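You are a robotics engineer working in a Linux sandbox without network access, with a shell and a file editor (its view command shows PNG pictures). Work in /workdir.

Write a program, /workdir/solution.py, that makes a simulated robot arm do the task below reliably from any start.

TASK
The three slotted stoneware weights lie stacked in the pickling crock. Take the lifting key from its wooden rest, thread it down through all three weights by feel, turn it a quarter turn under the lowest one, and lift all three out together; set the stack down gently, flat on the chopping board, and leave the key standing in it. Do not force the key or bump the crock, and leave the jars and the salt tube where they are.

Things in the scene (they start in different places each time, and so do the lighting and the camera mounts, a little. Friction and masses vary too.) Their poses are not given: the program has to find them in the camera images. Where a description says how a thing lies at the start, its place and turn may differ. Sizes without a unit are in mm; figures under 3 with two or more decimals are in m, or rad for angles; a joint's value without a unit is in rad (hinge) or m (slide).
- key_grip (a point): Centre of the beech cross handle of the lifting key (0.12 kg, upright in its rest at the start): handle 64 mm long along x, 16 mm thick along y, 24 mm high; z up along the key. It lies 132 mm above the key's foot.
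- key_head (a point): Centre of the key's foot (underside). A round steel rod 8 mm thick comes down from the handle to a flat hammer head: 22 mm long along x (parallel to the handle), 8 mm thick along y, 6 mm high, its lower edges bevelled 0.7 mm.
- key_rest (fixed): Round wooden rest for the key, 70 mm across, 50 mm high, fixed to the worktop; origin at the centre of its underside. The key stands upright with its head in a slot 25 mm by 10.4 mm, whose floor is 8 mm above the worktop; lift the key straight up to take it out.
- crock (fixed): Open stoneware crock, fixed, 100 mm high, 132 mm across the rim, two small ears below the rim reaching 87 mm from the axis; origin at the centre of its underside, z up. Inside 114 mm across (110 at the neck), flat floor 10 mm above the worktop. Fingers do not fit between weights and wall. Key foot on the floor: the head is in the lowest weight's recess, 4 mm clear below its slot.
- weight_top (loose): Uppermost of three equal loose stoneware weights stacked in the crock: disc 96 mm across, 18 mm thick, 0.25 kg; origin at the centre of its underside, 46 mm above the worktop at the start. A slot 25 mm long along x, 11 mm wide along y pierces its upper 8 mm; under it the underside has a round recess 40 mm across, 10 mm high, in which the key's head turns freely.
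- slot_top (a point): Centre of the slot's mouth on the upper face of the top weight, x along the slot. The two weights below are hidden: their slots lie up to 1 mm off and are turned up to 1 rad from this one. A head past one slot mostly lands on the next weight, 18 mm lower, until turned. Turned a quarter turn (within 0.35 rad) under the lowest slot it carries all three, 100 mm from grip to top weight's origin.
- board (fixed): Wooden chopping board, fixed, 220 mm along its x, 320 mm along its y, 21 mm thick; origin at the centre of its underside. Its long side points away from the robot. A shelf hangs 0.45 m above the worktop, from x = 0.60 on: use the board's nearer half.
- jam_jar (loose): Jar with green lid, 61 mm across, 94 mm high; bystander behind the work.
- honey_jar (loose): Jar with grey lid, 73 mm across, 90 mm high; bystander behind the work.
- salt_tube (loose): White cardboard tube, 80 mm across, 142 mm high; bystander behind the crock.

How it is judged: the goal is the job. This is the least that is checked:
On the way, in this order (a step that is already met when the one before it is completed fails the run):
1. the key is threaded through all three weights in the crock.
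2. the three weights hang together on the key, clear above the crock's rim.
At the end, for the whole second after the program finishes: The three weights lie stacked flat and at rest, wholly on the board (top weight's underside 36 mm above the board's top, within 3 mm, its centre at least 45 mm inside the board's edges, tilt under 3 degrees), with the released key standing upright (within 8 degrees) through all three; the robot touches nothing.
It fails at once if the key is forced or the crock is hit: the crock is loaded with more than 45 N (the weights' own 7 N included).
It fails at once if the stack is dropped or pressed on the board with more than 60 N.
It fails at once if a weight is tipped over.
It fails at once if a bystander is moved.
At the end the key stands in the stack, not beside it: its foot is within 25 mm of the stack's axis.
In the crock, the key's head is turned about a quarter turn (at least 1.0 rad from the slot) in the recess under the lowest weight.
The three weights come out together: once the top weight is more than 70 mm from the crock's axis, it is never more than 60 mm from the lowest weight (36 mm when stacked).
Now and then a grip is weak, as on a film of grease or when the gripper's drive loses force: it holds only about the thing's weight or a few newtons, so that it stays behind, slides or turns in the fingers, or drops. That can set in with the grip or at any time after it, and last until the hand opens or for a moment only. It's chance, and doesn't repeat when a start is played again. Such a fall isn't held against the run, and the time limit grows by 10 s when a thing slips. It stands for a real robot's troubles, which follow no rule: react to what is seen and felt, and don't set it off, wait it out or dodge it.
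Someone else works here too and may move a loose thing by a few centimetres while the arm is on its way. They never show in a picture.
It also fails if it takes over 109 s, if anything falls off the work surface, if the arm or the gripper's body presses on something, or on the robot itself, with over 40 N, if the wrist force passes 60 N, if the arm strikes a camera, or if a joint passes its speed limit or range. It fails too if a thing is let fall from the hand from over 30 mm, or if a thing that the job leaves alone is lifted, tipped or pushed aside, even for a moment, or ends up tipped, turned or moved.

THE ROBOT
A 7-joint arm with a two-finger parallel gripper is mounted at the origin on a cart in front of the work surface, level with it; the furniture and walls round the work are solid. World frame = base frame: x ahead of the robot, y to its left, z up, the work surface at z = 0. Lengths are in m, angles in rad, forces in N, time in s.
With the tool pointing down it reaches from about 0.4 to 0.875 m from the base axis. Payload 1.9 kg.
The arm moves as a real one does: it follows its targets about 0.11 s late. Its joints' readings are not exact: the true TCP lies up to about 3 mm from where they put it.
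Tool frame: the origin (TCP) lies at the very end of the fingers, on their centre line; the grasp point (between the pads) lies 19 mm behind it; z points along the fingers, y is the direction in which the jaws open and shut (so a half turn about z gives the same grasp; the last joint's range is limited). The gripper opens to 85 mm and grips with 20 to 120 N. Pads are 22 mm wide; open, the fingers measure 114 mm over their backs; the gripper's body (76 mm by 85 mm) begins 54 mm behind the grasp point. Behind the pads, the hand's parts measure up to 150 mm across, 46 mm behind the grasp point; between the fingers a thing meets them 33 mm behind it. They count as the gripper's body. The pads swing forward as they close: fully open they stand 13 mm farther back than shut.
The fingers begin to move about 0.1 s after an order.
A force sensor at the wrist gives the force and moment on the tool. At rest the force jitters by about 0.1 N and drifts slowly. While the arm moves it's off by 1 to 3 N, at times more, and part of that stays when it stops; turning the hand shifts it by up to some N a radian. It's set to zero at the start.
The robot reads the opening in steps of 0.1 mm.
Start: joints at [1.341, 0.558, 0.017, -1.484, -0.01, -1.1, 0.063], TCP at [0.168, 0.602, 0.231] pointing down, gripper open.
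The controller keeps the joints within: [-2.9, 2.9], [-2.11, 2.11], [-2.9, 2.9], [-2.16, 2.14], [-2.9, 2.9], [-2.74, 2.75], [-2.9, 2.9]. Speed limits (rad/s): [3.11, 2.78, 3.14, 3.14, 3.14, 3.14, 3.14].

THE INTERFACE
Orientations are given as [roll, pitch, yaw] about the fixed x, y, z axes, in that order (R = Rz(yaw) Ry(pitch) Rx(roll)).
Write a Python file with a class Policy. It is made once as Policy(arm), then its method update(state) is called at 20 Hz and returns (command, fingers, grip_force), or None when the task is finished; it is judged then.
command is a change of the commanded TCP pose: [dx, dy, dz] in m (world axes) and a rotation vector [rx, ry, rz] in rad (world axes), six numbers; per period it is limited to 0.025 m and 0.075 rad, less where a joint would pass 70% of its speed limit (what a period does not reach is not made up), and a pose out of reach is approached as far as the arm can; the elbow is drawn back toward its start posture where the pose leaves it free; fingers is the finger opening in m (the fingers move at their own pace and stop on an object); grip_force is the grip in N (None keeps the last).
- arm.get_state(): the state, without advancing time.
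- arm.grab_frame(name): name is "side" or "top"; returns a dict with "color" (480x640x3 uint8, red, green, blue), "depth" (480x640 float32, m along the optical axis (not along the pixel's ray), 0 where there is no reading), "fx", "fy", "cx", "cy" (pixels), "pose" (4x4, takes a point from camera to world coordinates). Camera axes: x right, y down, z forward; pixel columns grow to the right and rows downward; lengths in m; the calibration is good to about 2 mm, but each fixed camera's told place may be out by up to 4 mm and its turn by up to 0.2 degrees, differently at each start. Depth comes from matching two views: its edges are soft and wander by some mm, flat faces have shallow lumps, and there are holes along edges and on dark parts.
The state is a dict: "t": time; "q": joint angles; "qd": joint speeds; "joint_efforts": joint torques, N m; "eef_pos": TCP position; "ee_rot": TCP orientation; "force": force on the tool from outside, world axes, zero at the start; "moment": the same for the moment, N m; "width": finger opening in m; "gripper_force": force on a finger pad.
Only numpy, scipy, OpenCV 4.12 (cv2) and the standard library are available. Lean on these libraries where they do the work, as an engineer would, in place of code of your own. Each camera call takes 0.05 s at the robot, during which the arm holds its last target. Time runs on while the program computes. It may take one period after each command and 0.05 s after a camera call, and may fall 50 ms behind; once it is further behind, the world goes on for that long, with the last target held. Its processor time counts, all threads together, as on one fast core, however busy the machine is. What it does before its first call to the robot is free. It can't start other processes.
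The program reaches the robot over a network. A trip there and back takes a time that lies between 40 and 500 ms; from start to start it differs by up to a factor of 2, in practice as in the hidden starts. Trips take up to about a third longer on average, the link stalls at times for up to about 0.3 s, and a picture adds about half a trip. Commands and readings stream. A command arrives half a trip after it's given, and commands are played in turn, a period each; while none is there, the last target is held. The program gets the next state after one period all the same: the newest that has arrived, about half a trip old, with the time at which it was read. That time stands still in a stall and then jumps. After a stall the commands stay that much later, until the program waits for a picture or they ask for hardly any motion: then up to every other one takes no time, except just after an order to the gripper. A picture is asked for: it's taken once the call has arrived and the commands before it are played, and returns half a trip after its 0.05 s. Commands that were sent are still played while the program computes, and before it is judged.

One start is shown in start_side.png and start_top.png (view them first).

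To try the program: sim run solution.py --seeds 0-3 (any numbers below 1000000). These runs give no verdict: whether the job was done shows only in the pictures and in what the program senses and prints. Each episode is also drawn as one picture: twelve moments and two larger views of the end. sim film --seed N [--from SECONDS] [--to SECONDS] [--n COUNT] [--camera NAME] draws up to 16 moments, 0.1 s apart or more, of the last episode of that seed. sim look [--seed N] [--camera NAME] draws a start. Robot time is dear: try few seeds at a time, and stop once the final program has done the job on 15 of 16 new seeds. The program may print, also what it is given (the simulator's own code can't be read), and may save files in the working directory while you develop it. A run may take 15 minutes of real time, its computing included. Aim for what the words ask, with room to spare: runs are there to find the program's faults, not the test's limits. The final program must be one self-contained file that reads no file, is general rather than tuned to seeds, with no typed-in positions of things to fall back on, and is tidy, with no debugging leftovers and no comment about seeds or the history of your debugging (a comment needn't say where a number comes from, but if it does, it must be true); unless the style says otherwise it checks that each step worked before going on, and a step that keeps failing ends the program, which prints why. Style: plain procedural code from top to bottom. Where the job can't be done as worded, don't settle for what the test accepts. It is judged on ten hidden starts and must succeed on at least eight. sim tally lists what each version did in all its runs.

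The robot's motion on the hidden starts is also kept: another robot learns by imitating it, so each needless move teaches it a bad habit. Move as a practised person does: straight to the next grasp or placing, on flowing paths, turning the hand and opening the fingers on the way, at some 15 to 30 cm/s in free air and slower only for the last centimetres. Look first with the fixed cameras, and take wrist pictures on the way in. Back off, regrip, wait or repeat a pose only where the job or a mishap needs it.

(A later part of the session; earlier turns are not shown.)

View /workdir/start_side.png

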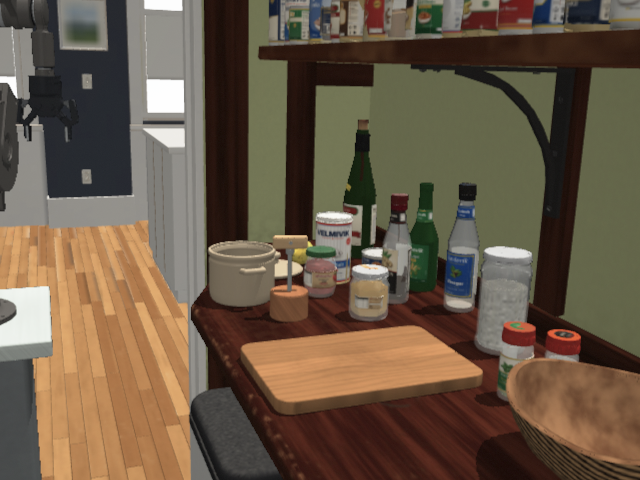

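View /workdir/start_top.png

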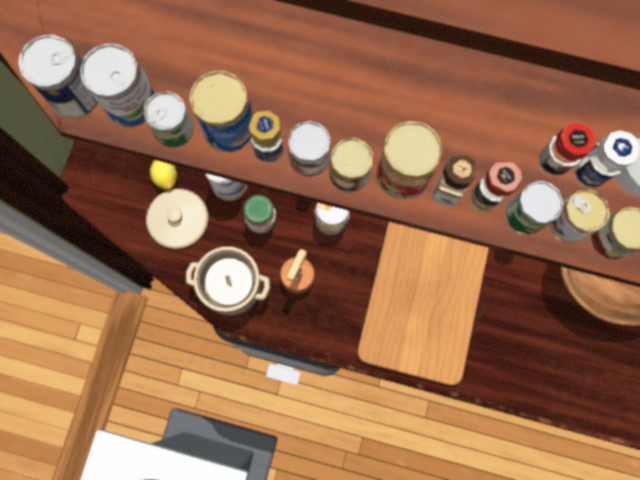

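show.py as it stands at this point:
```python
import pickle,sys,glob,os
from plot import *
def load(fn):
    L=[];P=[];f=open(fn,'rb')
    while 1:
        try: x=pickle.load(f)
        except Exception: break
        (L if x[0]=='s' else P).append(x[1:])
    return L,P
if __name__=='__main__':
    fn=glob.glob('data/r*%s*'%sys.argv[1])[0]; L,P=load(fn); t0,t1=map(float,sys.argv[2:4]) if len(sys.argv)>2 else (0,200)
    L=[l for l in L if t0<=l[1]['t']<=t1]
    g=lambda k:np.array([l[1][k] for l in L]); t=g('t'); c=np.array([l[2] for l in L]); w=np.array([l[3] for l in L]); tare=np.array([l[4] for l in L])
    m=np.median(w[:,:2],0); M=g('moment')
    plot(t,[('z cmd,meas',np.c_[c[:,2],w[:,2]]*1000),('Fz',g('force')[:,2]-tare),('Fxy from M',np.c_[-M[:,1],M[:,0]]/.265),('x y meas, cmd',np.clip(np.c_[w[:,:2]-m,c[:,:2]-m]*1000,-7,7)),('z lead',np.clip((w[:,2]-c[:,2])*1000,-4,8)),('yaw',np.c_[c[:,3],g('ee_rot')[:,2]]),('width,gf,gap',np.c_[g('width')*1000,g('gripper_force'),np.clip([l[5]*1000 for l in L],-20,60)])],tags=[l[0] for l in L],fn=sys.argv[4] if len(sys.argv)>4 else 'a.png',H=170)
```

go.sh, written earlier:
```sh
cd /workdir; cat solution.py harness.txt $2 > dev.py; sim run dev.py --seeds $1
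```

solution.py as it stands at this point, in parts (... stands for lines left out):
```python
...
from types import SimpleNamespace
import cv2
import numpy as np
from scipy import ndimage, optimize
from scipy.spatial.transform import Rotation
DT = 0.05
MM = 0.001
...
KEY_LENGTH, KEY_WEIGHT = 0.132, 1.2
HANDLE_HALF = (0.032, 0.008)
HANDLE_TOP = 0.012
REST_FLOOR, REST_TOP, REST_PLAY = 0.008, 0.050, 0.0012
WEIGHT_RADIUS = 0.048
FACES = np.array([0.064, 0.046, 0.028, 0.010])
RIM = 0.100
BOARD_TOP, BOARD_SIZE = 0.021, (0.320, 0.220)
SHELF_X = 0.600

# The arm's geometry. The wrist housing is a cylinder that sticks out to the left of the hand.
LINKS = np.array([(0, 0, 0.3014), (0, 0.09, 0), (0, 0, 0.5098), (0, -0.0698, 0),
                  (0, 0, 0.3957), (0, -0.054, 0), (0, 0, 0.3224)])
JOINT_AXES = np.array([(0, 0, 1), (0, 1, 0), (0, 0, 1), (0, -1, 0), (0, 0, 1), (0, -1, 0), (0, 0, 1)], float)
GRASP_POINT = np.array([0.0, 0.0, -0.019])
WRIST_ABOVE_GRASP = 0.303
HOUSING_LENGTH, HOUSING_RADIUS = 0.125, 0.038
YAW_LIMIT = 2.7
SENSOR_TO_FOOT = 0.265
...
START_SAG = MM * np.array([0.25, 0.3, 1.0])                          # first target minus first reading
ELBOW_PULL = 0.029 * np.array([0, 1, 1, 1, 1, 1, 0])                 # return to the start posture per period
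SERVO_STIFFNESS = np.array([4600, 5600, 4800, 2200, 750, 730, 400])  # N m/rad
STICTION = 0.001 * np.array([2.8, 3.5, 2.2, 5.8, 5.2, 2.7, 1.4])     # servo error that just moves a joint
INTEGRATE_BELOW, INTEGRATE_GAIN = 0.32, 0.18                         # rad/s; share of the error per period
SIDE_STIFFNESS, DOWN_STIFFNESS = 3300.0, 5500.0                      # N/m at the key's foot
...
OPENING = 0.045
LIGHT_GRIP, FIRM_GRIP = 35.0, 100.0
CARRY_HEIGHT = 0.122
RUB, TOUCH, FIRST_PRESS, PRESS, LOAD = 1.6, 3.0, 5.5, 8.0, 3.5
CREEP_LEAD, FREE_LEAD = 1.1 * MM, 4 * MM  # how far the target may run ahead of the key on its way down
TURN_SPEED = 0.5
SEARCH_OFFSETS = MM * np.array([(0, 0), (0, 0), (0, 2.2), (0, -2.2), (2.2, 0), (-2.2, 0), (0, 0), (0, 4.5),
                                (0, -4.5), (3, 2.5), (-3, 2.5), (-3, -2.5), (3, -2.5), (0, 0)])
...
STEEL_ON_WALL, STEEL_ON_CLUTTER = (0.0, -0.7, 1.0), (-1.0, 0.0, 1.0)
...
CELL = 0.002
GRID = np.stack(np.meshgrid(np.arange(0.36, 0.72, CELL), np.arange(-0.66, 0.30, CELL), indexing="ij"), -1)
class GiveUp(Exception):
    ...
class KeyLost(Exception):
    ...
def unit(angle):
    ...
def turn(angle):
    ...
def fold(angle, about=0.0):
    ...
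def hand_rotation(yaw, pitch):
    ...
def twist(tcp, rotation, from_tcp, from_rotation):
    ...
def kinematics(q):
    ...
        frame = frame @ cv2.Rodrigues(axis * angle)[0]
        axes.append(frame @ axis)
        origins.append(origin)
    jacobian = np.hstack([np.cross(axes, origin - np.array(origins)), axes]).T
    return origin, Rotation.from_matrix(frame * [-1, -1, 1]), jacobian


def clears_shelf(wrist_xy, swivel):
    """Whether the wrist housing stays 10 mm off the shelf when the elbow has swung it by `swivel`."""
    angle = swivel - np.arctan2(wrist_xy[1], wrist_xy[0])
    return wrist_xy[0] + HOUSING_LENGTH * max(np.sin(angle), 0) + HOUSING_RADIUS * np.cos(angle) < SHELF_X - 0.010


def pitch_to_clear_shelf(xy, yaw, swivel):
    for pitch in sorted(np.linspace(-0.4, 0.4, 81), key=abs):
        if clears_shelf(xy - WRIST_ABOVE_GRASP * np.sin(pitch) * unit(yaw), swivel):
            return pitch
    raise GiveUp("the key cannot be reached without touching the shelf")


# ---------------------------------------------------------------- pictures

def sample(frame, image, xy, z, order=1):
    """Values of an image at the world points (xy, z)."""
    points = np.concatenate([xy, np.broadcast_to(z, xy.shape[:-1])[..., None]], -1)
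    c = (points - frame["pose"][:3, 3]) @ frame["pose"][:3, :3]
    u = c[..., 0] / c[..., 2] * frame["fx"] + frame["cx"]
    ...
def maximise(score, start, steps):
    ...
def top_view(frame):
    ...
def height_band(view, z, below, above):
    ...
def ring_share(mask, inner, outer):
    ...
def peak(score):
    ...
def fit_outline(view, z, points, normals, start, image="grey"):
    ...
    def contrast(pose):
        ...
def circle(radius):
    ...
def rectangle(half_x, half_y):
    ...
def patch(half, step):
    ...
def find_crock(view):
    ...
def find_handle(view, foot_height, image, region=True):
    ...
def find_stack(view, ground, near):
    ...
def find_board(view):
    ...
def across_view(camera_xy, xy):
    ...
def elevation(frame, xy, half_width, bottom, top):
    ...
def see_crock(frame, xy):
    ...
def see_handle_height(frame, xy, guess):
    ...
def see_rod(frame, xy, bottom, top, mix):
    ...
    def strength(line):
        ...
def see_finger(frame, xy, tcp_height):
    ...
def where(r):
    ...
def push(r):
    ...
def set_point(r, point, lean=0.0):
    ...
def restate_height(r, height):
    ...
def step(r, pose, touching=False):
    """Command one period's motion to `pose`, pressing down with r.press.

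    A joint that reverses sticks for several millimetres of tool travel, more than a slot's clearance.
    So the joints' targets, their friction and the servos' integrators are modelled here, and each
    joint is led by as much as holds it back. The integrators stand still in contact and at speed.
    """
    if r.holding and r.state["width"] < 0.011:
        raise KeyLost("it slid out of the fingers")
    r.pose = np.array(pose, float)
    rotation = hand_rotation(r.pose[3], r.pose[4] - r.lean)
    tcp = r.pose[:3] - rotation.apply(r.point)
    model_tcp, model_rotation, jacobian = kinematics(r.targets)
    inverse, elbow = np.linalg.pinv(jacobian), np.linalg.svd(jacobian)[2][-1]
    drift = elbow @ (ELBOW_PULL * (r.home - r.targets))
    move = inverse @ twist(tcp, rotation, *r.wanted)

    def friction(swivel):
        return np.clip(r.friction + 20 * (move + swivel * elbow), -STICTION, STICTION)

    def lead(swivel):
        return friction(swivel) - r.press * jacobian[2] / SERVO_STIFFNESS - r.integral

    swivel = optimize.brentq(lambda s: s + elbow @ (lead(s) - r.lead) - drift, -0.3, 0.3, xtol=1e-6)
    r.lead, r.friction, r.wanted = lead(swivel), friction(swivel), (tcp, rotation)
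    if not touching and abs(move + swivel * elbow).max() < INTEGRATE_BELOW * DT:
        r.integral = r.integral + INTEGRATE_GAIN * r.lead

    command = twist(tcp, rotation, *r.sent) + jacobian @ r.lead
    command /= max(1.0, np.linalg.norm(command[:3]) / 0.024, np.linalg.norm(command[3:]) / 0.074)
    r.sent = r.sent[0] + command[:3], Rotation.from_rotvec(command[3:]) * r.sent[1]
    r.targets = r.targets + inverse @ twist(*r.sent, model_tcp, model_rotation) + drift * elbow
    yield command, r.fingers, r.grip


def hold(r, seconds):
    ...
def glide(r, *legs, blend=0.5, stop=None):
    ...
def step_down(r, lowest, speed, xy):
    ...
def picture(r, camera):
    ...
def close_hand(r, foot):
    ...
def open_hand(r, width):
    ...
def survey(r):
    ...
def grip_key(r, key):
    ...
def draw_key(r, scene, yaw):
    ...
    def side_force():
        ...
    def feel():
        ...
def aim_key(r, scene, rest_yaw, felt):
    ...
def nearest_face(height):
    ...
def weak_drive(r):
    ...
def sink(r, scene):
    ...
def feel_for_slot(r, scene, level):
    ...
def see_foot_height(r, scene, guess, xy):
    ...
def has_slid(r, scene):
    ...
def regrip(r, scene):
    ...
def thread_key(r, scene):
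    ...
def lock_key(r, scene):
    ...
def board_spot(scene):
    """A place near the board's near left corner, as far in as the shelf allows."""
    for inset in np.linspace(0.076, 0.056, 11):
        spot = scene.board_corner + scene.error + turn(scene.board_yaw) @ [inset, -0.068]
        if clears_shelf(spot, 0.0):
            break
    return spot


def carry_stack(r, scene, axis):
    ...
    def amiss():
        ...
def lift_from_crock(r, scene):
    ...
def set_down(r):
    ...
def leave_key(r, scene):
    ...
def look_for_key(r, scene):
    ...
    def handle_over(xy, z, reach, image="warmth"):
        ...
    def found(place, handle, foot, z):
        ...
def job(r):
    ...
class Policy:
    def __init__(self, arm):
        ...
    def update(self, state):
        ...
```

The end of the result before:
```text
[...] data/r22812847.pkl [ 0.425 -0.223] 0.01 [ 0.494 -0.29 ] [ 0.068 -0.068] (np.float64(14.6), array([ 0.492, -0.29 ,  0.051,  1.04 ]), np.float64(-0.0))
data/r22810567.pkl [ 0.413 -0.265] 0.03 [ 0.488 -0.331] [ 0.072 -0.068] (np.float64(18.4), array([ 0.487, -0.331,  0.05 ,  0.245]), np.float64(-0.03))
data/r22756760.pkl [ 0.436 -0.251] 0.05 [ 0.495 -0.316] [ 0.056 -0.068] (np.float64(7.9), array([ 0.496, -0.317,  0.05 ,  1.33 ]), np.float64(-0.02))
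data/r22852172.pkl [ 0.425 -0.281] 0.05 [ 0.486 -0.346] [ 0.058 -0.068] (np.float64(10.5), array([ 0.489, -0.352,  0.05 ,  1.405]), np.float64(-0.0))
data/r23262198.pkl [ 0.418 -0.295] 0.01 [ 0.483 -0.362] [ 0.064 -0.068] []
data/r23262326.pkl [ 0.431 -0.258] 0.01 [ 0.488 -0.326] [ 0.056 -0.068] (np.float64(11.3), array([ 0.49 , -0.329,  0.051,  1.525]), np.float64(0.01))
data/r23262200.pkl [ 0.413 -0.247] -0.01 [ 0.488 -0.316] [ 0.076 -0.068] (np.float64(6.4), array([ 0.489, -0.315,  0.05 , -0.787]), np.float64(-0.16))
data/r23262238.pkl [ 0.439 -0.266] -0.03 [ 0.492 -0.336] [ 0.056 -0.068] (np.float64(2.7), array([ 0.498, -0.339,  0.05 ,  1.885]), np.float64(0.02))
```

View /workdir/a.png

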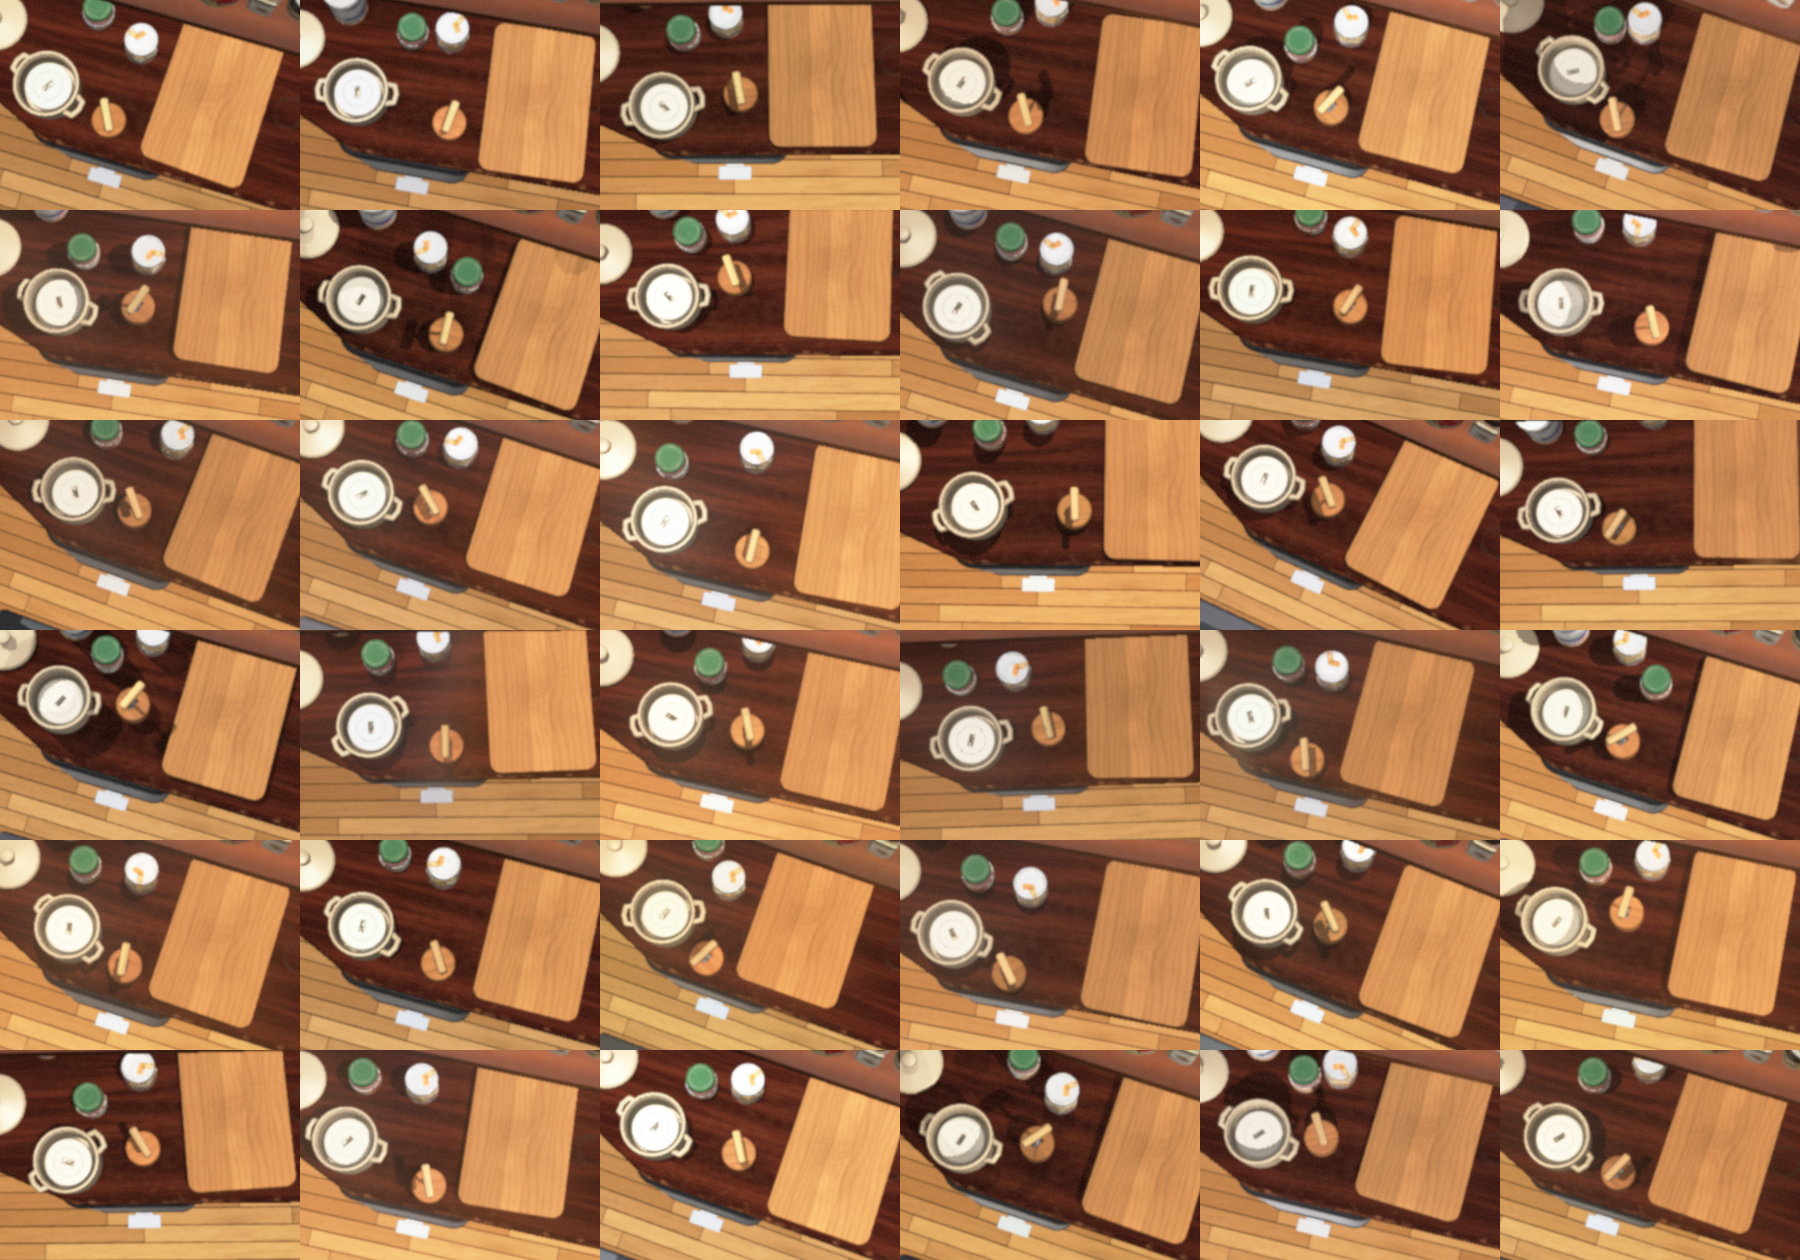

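```bash
cd /workdir && python3 - <<'E'
from solution import *
from show import load
for n in ('23262200','23262238'):
  L,P=load(f'data/r{n}.pkl')
  for l in L[::20]:
    q=np.array(l[1]['q']); J=kinematics(q)[2]; w=l[3]
    print(l[0],round(l[1]['t'],1),np.round(q,2),round(l[2][3],2),round(l[5]*1000,1), 'swivel',round(np.arcsin(-J[3,5])+np.arctan2(w[1],w[0]),3))
E
```

```text
grip_ke.glide 0.0 [ 1.34  0.56  0.02 -1.48 -0.01 -1.1   0.06] 1.3 423.7 swivel -0.062
grip_ke.glide 1.6 [ 1.28  0.46 -0.07 -1.66  0.04 -1.02  0.09] 0.93 368.7 swivel -0.028
grip_ke.glide 2.6 [ 0.95  0.33 -0.28 -1.89  0.11 -0.93  0.03] 0.41 211.1 swivel 0.037
grip_ke.glide 3.6 [ 0.42  0.38 -0.41 -1.89  0.19 -0.9  -0.11] -0.17 106.1 swivel 0.109
grip_ke.glide 4.7 [-0.04  0.54 -0.37 -1.84  0.26 -0.8  -0.16] -0.38 43.5 swivel 0.171
close_h.hold 5.7 [-0.1   0.57 -0.28 -1.89  0.23 -0.72 -0.13] -0.38 45.6 swivel 0.144
draw_ke.glide 6.7 [-0.12  0.53 -0.24 -1.88  0.18 -0.74 -0.09] -0.38 49.5 swivel 0.1
draw_ke.glide 7.7 [-0.11  0.39 -0.22 -1.8   0.1  -0.95 -0.  ] -0.3 56.4 swivel 0.027
aim_key.glide 9.0 [ 0.08  0.38 -0.13 -1.79  0.06 -0.98  0.15] -0.05 52.9 swivel -0.015
sink.step_do 10.0 [-0.02  0.42  0.01 -1.87 -0.01 -0.85 -0.42] 0.41 55.3 swivel -0.074
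sink.step_do 11.0 [ 0.    0.43 -0.02 -1.87  0.01 -0.84 -0.44] 0.41 53.3 swivel -0.057
sink.step_do 12.0 [ 0.01  0.44 -0.04 -1.87  0.02 -0.84 -0.45] 0.41 52.1 swivel -0.047
sink.step_do 13.0 [ 0.02  0.46 -0.05 -1.88  0.03 -0.81 -0.46] 0.41 51.1 swivel -0.038
thread_.feel_fo 14.0 [ 0.03  0.47 -0.06 -1.88  0.04 -0.8  -0.46] 0.51 50.3 swivel -0.032
thread_.feel_fo 15.0 [-0.02  0.45  0.01 -1.9  -0.01 -0.8  -0.84] 1.01 56.7 swivel -0.08
sink.step_do 16.0 [-0.07  0.44  0.08 -1.92 -0.06 -0.79 -1.3 ] 1.48 57.5 swivel -0.121
sink.step_do 17.0 [-0.06  0.45  0.06 -1.92 -0.05 -0.77 -1.46] 1.48 57.8 swivel -0.112
thread_.feel_fo 18.0 [-0.03  0.48  0.01 -1.92 -0.02 -0.75 -1.48] 1.46 58.0 swivel -0.085
thread_.feel_fo 19.0 [ 0.05  0.5  -0.1  -1.89  0.06 -0.76 -1.2 ] 0.96 48.7 swivel -0.011
sink.step_do 20.0 [ 0.11  0.53 -0.17 -1.87  0.12 -0.76 -0.91] 0.78 42.2 swivel 0.042
sink.step_do 21.0 [ 0.09  0.54 -0.14 -1.88  0.1  -0.73 -0.9 ] 0.78 43.5 swivel 0.028
lock_ke.glide 22.3 [ 0.1   0.55 -0.16 -1.88  0.13 -0.73 -0.72] 0.18 40.8 swivel 0.052
lock_ke.glide 23.3 [ 0.25  0.62 -0.39 -1.82  0.33 -0.78  0.28] -0.79 19.9 swivel 0.235
carry_s.glide 24.3 [ 0.23  0.59 -0.35 -1.82  0.28 -0.78  0.51] -0.79 24.8 swivel 0.191
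carry_s.glide 25.3 [ 0.21  0.46 -0.31 -1.76  0.17 -0.95  0.62] -0.79 36.7 swivel 0.089
carry_s.glide 26.3 [-0.15  0.46 -0.25 -1.67  0.13 -1.04  0.35] -0.79 16.2 swivel 0.053
set_dow.step_do 27.3 [-0.41  0.6  -0.16 -1.63  0.12 -0.94  0.17] -0.79 6.4 swivel 0.041
set_dow.step_do 28.3 [-0.44  0.61 -0.12 -1.66  0.09 -0.88  0.19] -0.79 8.5 swivel 0.02
set_dow.step_do 29.3 [-0.45  0.62 -0.09 -1.68  0.07 -0.85  0.21] -0.79 9.8 swivel 0.004
leave_k.glide 30.3 [-0.47  0.62 -0.07 -1.68  0.06 -0.85  0.22] -0.79 11.0 swivel -0.009
grip_ke.glide 0.0 [ 1.34  0.56  0.02 -1.48 -0.01 -1.1   0.06] 1.3 423.7 swivel -0.062
grip_ke.glide 1.6 [ 1.28  0.46 -0.07 -1.66  0.04 -1.02  0.09] 0.92 366.0 swivel -0.026
grip_ke.glide 2.6 [ 0.95  0.33 -0.28 -1.89  0.11 -0.93  0.04] 0.39 210.8 swivel 0.038
grip_ke.glide 3.6 [ 0.43  0.38 -0.42 -1.9   0.19 -0.9  -0.08] -0.21 111.0 swivel 0.111
grip_ke.glide 4.6 [-0.02  0.53 -0.38 -1.88  0.27 -0.78 -0.13] -0.41 55.9 swivel 0.182
close_h.hold 5.6 [-0.07  0.56 -0.31 -1.92  0.25 -0.7  -0.12] -0.41 57.2 swivel 0.164
draw_ke.glide 6.6 [-0.09  0.53 -0.28 -1.92  0.21 -0.73 -0.08] -0.41 60.1 swivel 0.13
draw_ke.glide 7.6 [-0.08  0.39 -0.27 -1.83  0.12 -0.93  0.  ] -0.3 67.1 swivel 0.048
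aim_key.glide 9.1 [ 0.08  0.39 -0.15 -1.77  0.07 -0.98  0.14] -0.13 43.9 swivel -0.003
sink.step_do 10.1 [ 0.02  0.44 -0.08 -1.85  0.05 -0.85 -0.07] -0.01 46.6 swivel -0.02
sink.step_do 11.1 [ 0.02  0.45 -0.08 -1.85  0.05 -0.84 -0.07] -0.01 46.4 swivel -0.02
sink.step_do 12.1 [ 0.02  0.45 -0.08 -1.85  0.05 -0.83 -0.07] -0.01 46.0 swivel -0.018
sink.step_do 13.1 [ 0.02  0.47 -0.08 -1.87  0.05 -0.81 -0.08] -0.01 46.0 swivel -0.017
thread_.feel_fo 14.1 [ 0.02  0.48 -0.08 -1.87  0.05 -0.8  -0.08] 0.06 45.8 swivel -0.015
thread_.feel_fo 15.1 [-0.04  0.46 -0.01 -1.89  0.   -0.79 -0.42] 0.56 50.4 swivel -0.058
thread_.feel_fo 16.1 [-0.1   0.45  0.07 -1.9  -0.04 -0.79 -0.86] 1.06 53.8 swivel -0.097
thread_.feel_fo 17.1 [-0.06  0.46  0.02 -1.89 -0.01 -0.79 -0.85] 0.61 49.7 swivel -0.065
sink.step_do 18.1 [ 0.04  0.49 -0.12 -1.86  0.08 -0.8  -0.44] 0.31 43.1 swivel 0.011
sink.step_do 19.1 [ 0.04  0.5  -0.11 -1.87  0.08 -0.78 -0.43] 0.31 42.7 swivel 0.008
sink.step_do 20.1 [ 0.03  0.51 -0.1  -1.88  0.07 -0.76 -0.42] 0.31 42.8 swivel 0.005
sink.step_do 21.1 [ 0.03  0.51 -0.1  -1.88  0.07 -0.75 -0.42] 0.31 43.1 swivel 0.004
sink.step_do 22.1 [ 0.02  0.53 -0.09 -1.89  0.07 -0.73 -0.42] 0.31 43.1 swivel 0.003
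lock_ke.glide 23.4 [ 0.    0.52 -0.06 -1.9   0.05 -0.72 -0.52] 0.85 45.2 swivel -0.016
lock_ke.glide 24.4 [-0.19  0.48  0.19 -1.95 -0.14 -0.71 -1.53] 1.88 50.4 swivel -0.184
carry_s.glide 25.4 [-0.17  0.48  0.17 -1.94 -0.11 -0.73 -1.82] 1.89 48.5 swivel -0.164
carry_s.glide 26.4 [-0.13  0.39  0.11 -1.84 -0.05 -0.91 -1.88] 1.89 47.8 swivel -0.104
carry_s.glide 27.4 [-0.34  0.41  0.03 -1.71 -0.01 -1.03 -2.19] 1.89 19.2 swivel -0.067
carry_s.glide 28.4 [-0.56  0.57  0.02 -1.59 -0.01 -0.98 -2.42] 1.89 3.8 swivel -0.059
set_dow.step_do 29.4 [-0.55  0.62  0.01 -1.62 -0.   -0.9  -2.43] 1.89 3.3 swivel -0.053
set_dow.step_do 30.4 [-0.55  0.64  0.   -1.63 -0.   -0.87 -2.43] 1.89 2.8 swivel -0.05
leave_k.glide 31.4 [-0.55  0.64 -0.   -1.63  0.   -0.87 -2.43] 1.89 2.8 swivel -0.053
```

```bash
cd /workdir && python3 - <<'E'
s=open('solution.py').read()
a=s.index("def clears_shelf"); b=s.index("# ---------------------------------------------------------------- pictures")
s=s[:a]+'''def shelf_room(wrist_xy, swivel=0.0):
    """Room between the wrist housing and the shelf, less a margin, when the elbow has swung it by `swivel`."""
    angle = swivel - np.arctan2(wrist_xy[1], wrist_xy[0])
    housing = wrist_xy[0] + HOUSING_LENGTH * max(np.sin(angle), 0) + HOUSING_RADIUS * np.cos(angle)
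    return SHELF_X - SHELF_MARGIN - housing


def pitch_to_clear_shelf(xy, yaw, swivel):
    for pitch in sorted(np.linspace(-0.6, 0.6, 121), key=abs):
        if shelf_room(xy - WRIST_ABOVE_GRASP * np.sin(pitch) * unit(yaw), swivel) > 0:
            return pitch
    raise GiveUp("the key cannot be reached without touching the shelf")


def tool_pose(pose, point, lean):
    """TCP position and rotation that put `point` at `pose`, tilted about it if the wrist would near the shelf."""
    rotation = hand_rotation(pose[3], pose[4] - lean)
    wrist = rotation.apply(GRASP_POINT - [0, 0, WRIST_ABOVE_GRASP] - point)
    rotation = Rotation.from_rotvec([0, min(shelf_room(pose[:2] + wrist[:2]), 0) / wrist[2], 0]) * rotation
    return pose[:3] - rotation.apply(point), rotation


'''+s[b:]
s=s.replace("SHELF_X = 0.600","SHELF_X, SHELF_MARGIN = 0.600, 0.010")
s=s.replace('''    rotation = hand_rotation(r.pose[3], r.pose[4] - r.lean)
    tcp = r.pose[:3] - rotation.apply(r.point)
''','''    tcp, rotation = tool_pose(r.pose, r.point, r.lean)
''')
s=s.replace("if clears_shelf(spot, 0.0):","if shelf_room(spot) > 0:")
open('solution.py','w').write(s)
E
bash go.sh 15,17; ls -t data | head -2
```

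```text
seed 15: ran (34.29 s, 0.11 s of it while the program computed)
  peaks (forces smoothed over 0.04 s; joint_speed as a share of its limit): {'wrist_N': 19.19, 'joint_speed': 0.61}
  printed:
    /workdir/data/r23582028.pkl
    side [ 0.6 -2.8  0.2 -9.9 -3.  -3.3] 0.043
    through 1 17.1 tries 0 [-0.4  0. ] 0.08 0.6
    through 2 20.1 tries 0 [0.4 0. ] -0.07 -0.2
    foot seen -0.4 yaw -0.07
    end [-0.00100757  0.00022593]
seed 17: ran (34.08 s, 0.15 s of it while the program computed)
  peaks (forces smoothed over 0.04 s; joint_speed as a share of its limit): {'wrist_N': 12.13, 'joint_speed': 0.32}
  printed:
    /workdir/data/r23581770.pkl
    side [ 0.4 -3.4  0.1  0.  -5.5 -0. ] 0.0
    through 1 17.8 tries 1 [0.3 0.4] 0.31 -0.1
    foot seen 0.1 yaw 0.31
    end [-0.00403267  0.00079553]
seed 15 drawn, picture: /workdir/pics/film_34_15.png
seed 17 drawn, picture: /workdir/pics/film_34_17.png
2 run
r23582028.pkl
r23581770.pkl
```

```bash
cd /workdir && python3 show.py 23582028; python3 show.py 23581770 24 35 b.png
```

View /workdir/a.png

View /workdir/b.png

View /workdir/pics/film_34_15.png

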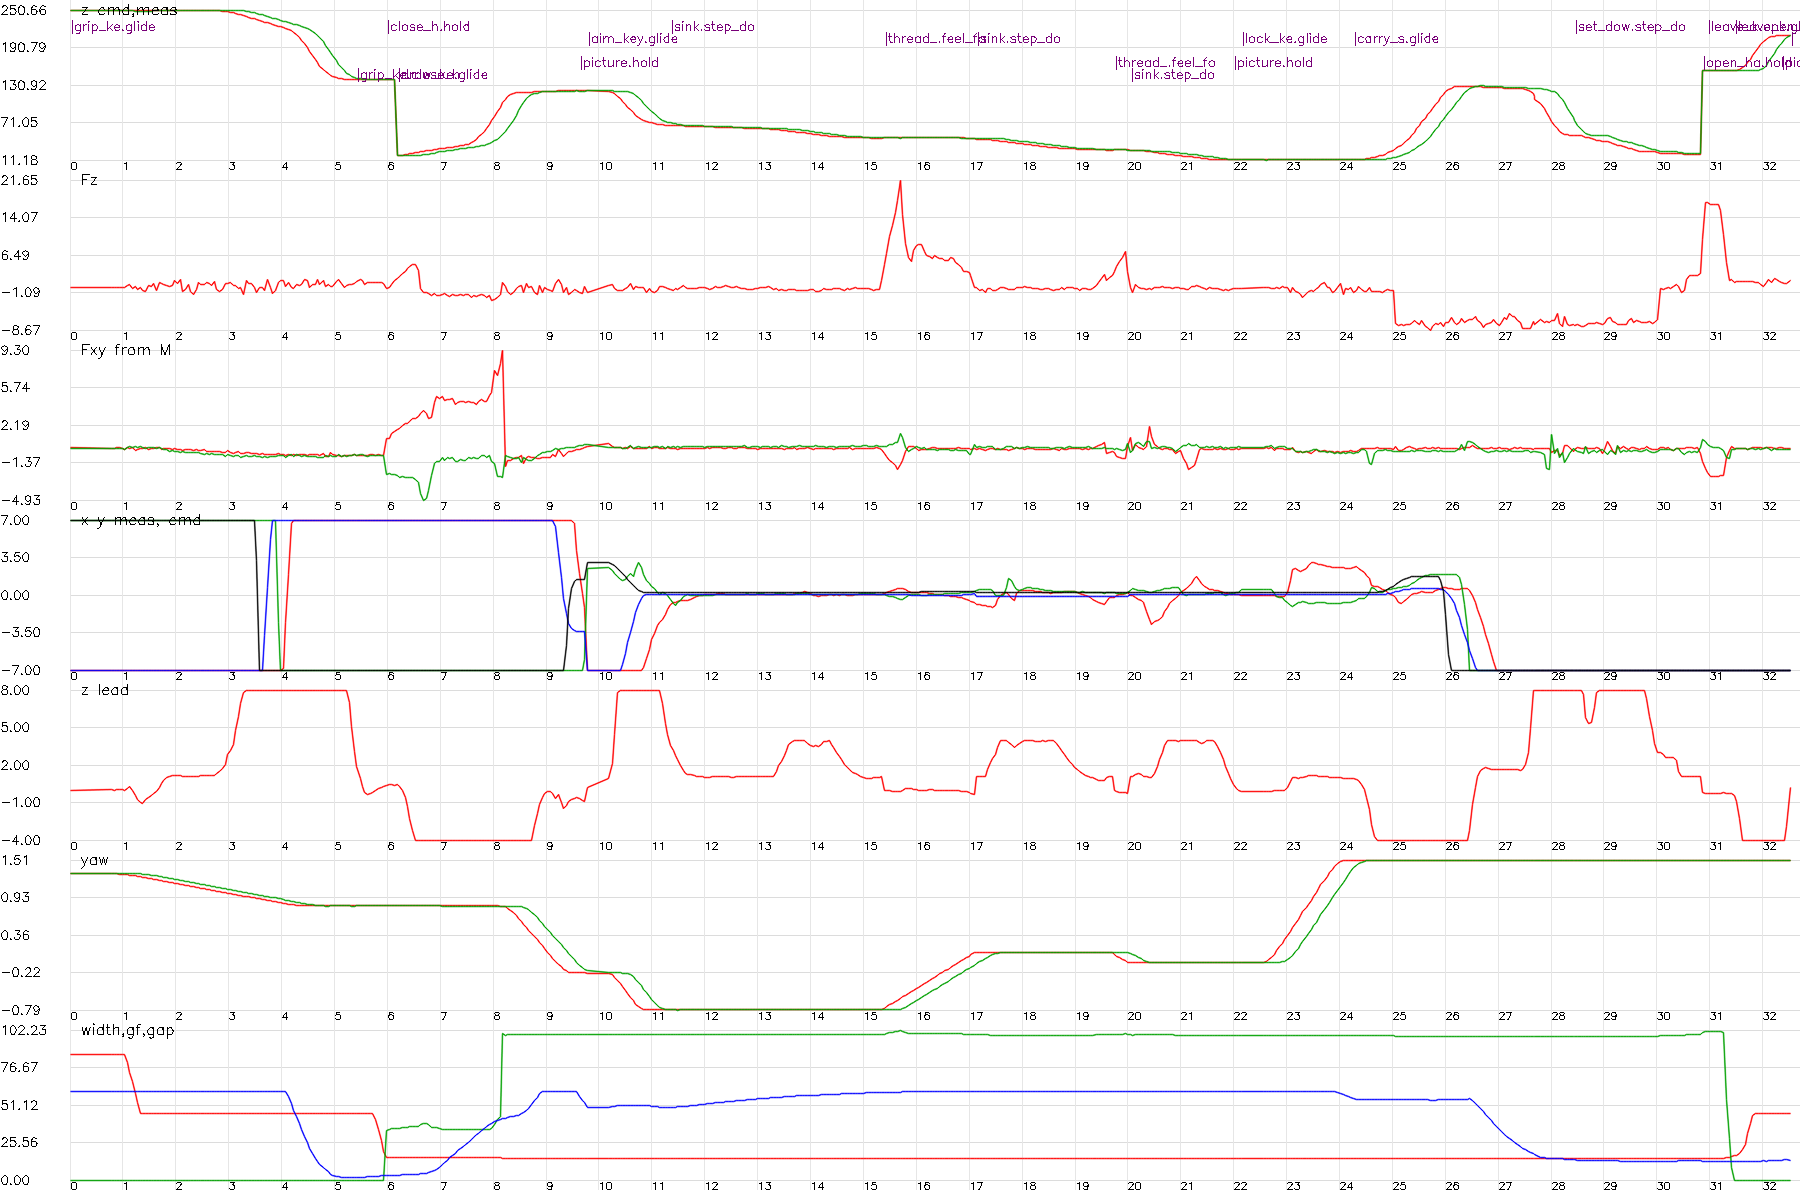

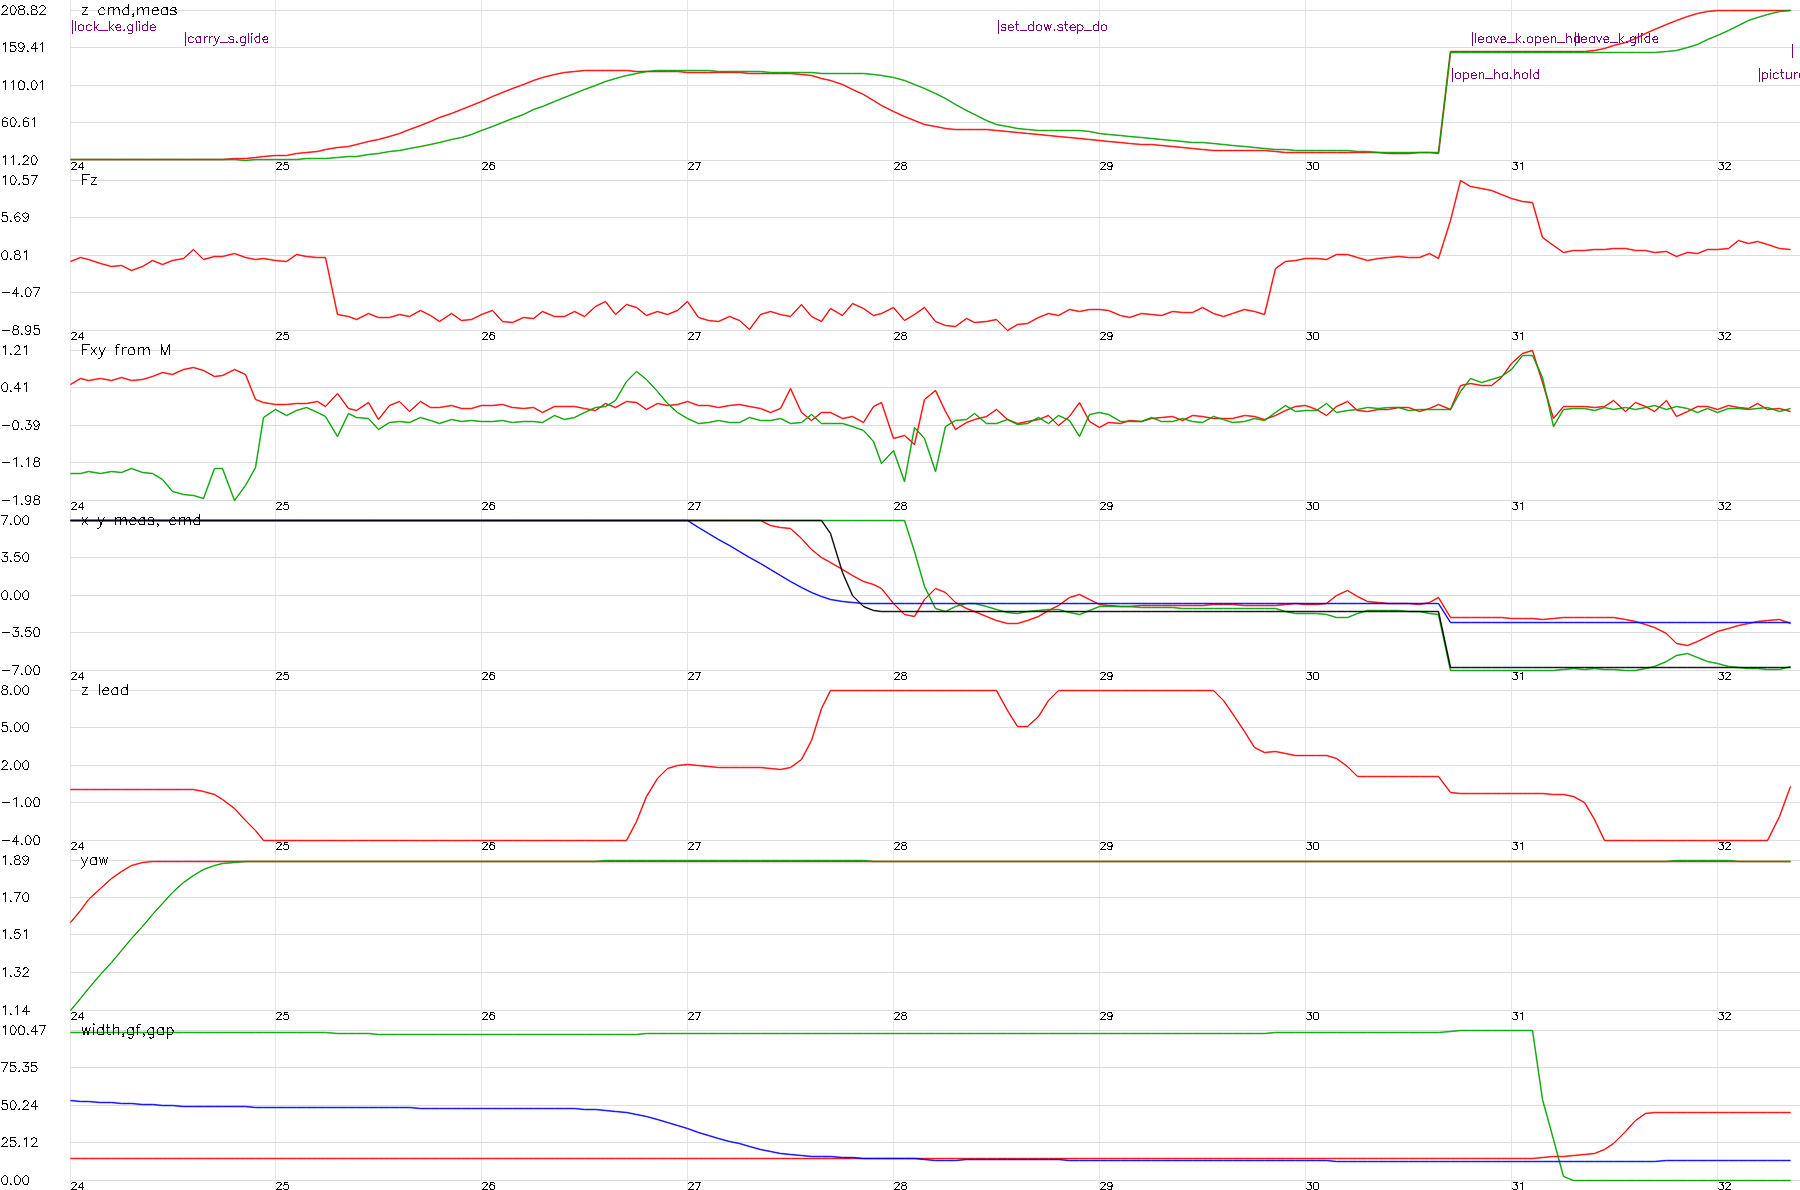

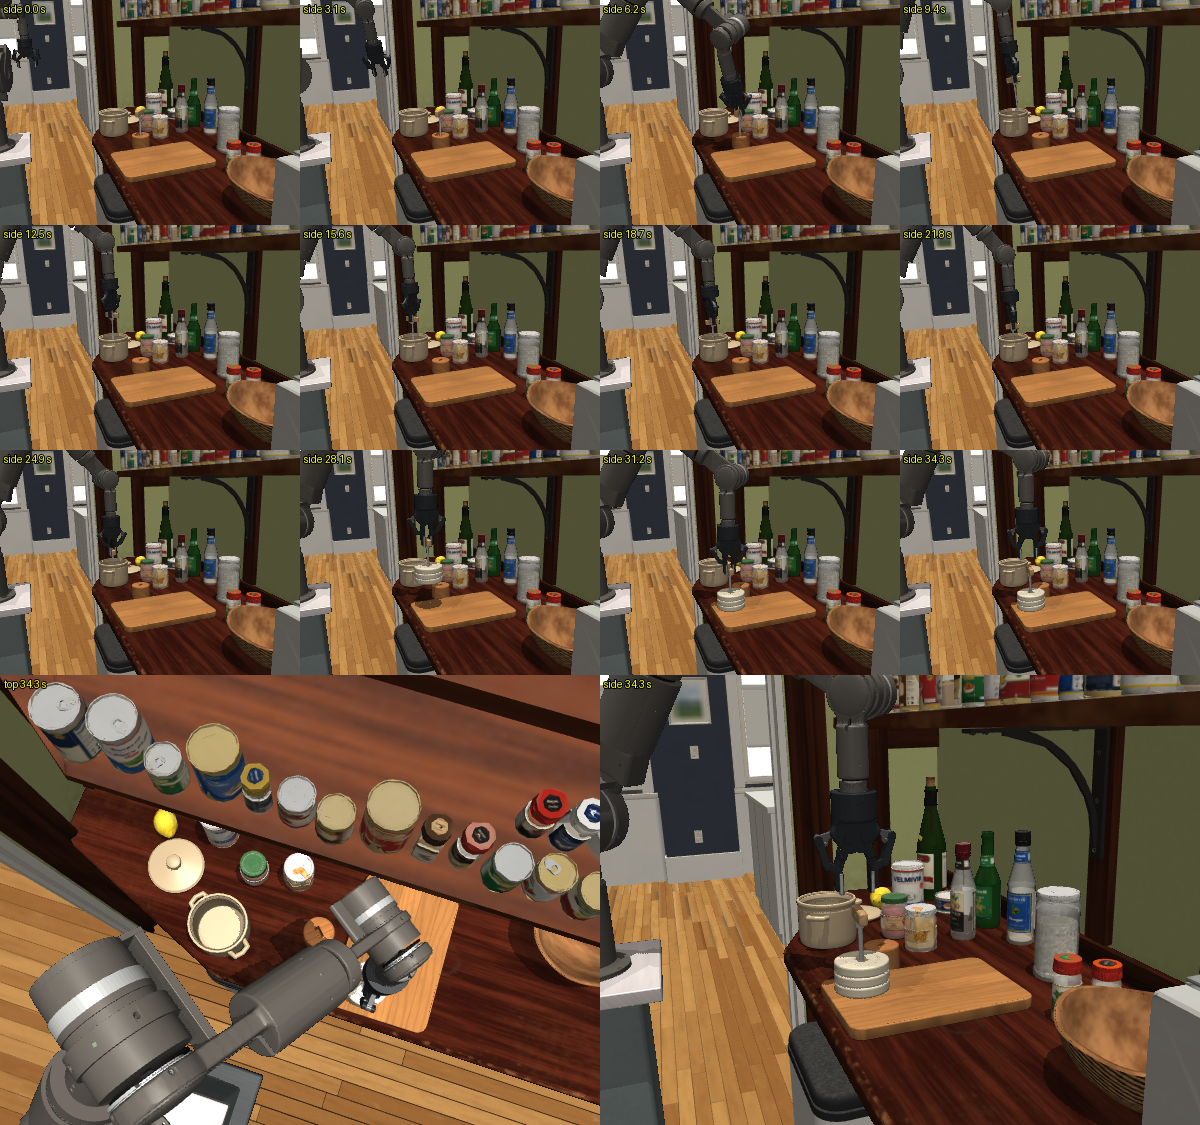

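```bash
cd /workdir && python3 - <<'E'
from show import load
L,P=load('data/r23581770.pkl')
for l in L:
    if 30.6<l[1]['t']<31.6 or 5.3<l[1]['t']<5.8: print(l[0],round(l[1]['t'],2),round(l[1]['width']*1000,1),round(l[1]['gripper_force'],1))
E
cat > fault.txt <<'E'

_B2=Policy
class Policy(_B2):
    t0=None; over=False; zero=0
    def update(s, st):
        real=st['gripper_force']; active=s.t0 is not None and not s.over
        if active and F['grease']: st=dict(st, gripper_force=s.robot.grip-1, width=min(st['width'],.015))
        out=_B2.update(s, st)
        if out is None: return out
        g=s.steps; names=[]
        while g is not None and hasattr(g,'gi_code'): names.append(g.gi_code.co_name); g=g.gi_yieldfrom
        r=s.robot
        if s.t0 is None and F['phase'] in names and F['when'](r): s.t0=st['t']; s.z0=where(r)[2]; s.w=F['width']; print('FAULT on',s.t0)
        if active:
            s.zero=s.zero+1 if real<.05 else 0
            if out[1]>.0162 or st['t']>s.t0+F['dur'] or (s.zero>3 and (where(r)[2]>s.z0+F.get('out',.03))):
                s.over=True; print('FAULT off',st['t'])
            else:
                if int(st['t']*20)%20==0: print('  gf',round(st['t'],1),round(real,1),round(push(r),1),round(where(r)[2]*1000,1))
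                return out[0], s.w, out[2]
        return out
E
mk(){ (echo; echo "F=$2"; cat fault.txt) > f_$1.txt; }
mk a "dict(phase='draw_key',when=lambda r:True,dur=30,width=.0175,grease=True)"
bash go.sh 19 f_a.txt
```

```text
grip_ke.close_h 5.32 43.6 0.0
grip_ke.close_h 5.37 36.7 0.0
grip_ke.close_h 5.42 29.3 0.0
grip_ke.close_h 5.47 21.7 0.0
close_h.hold 5.52 15.4 35.7
close_h.hold 5.57 15.4 34.9
close_h.hold 5.62 15.4 35.5
close_h.hold 5.67 15.4 35.5
draw_ke.glide 5.72 15.4 35.6
draw_ke.glide 5.77 15.4 35.8
set_dow.step_do 30.64 14.5 98.9
open_ha.hold 30.7 14.5 99.5
open_ha.hold 30.75 14.5 100.5
leave_k.open_ha 30.8 14.5 100.4
leave_k.open_ha 30.85 14.5 100.3
leave_k.open_ha 30.9 14.5 100.3
leave_k.open_ha 30.95 14.5 100.2
leave_k.open_ha 31.0 14.5 100.2
leave_k.open_ha 31.05 14.5 100.1
leave_k.open_ha 31.1 14.5 100.1
leave_k.open_ha 31.15 15.2 54.0
leave_k.open_ha 31.2 15.6 27.3
leave_k.open_ha 31.25 16.0 2.6
leave_k.glide 31.3 16.5 0.0
leave_k.glide 31.35 17.0 0.0
leave_k.glide 31.4 17.9 0.0
leave_k.glide 31.45 20.7 0.0
leave_k.glide 31.49 24.5 0.0
leave_k.glide 31.55 32.6 0.0
seed 19: ran (39.0 s, 0.17 s of it while the program computed)
  peaks (forces smoothed over 0.04 s; joint_speed as a share of its limit): {'wrist_N': 17.52, 'joint_speed': 0.43}
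  printed:
    /workdir/data/r23668151.pkl
    FAULT on 5.8333
      gf 6.0 38.2 2.2 10.7
      gf 7.0 0.0 0.5 32.9
    FAULT off 7.2333
    Looking for the key: it slid out of the fingers.
    side [ -1.   -1.6   9.4 -15.9  -3.5  -2.6] 0.063
    through 1 22.4 tries 0 [-0.4  0.3] 0.27 1.3
    through 2 26.1 tries 0 [-0.6 -0.7] -0.61 1.3
    foot seen -0.5 yaw -0.61
    end [-4.93227124e-04 -2.83080339e-05]
seed 19 drawn, picture: /workdir/pics/film_35_19.png
1 run
```

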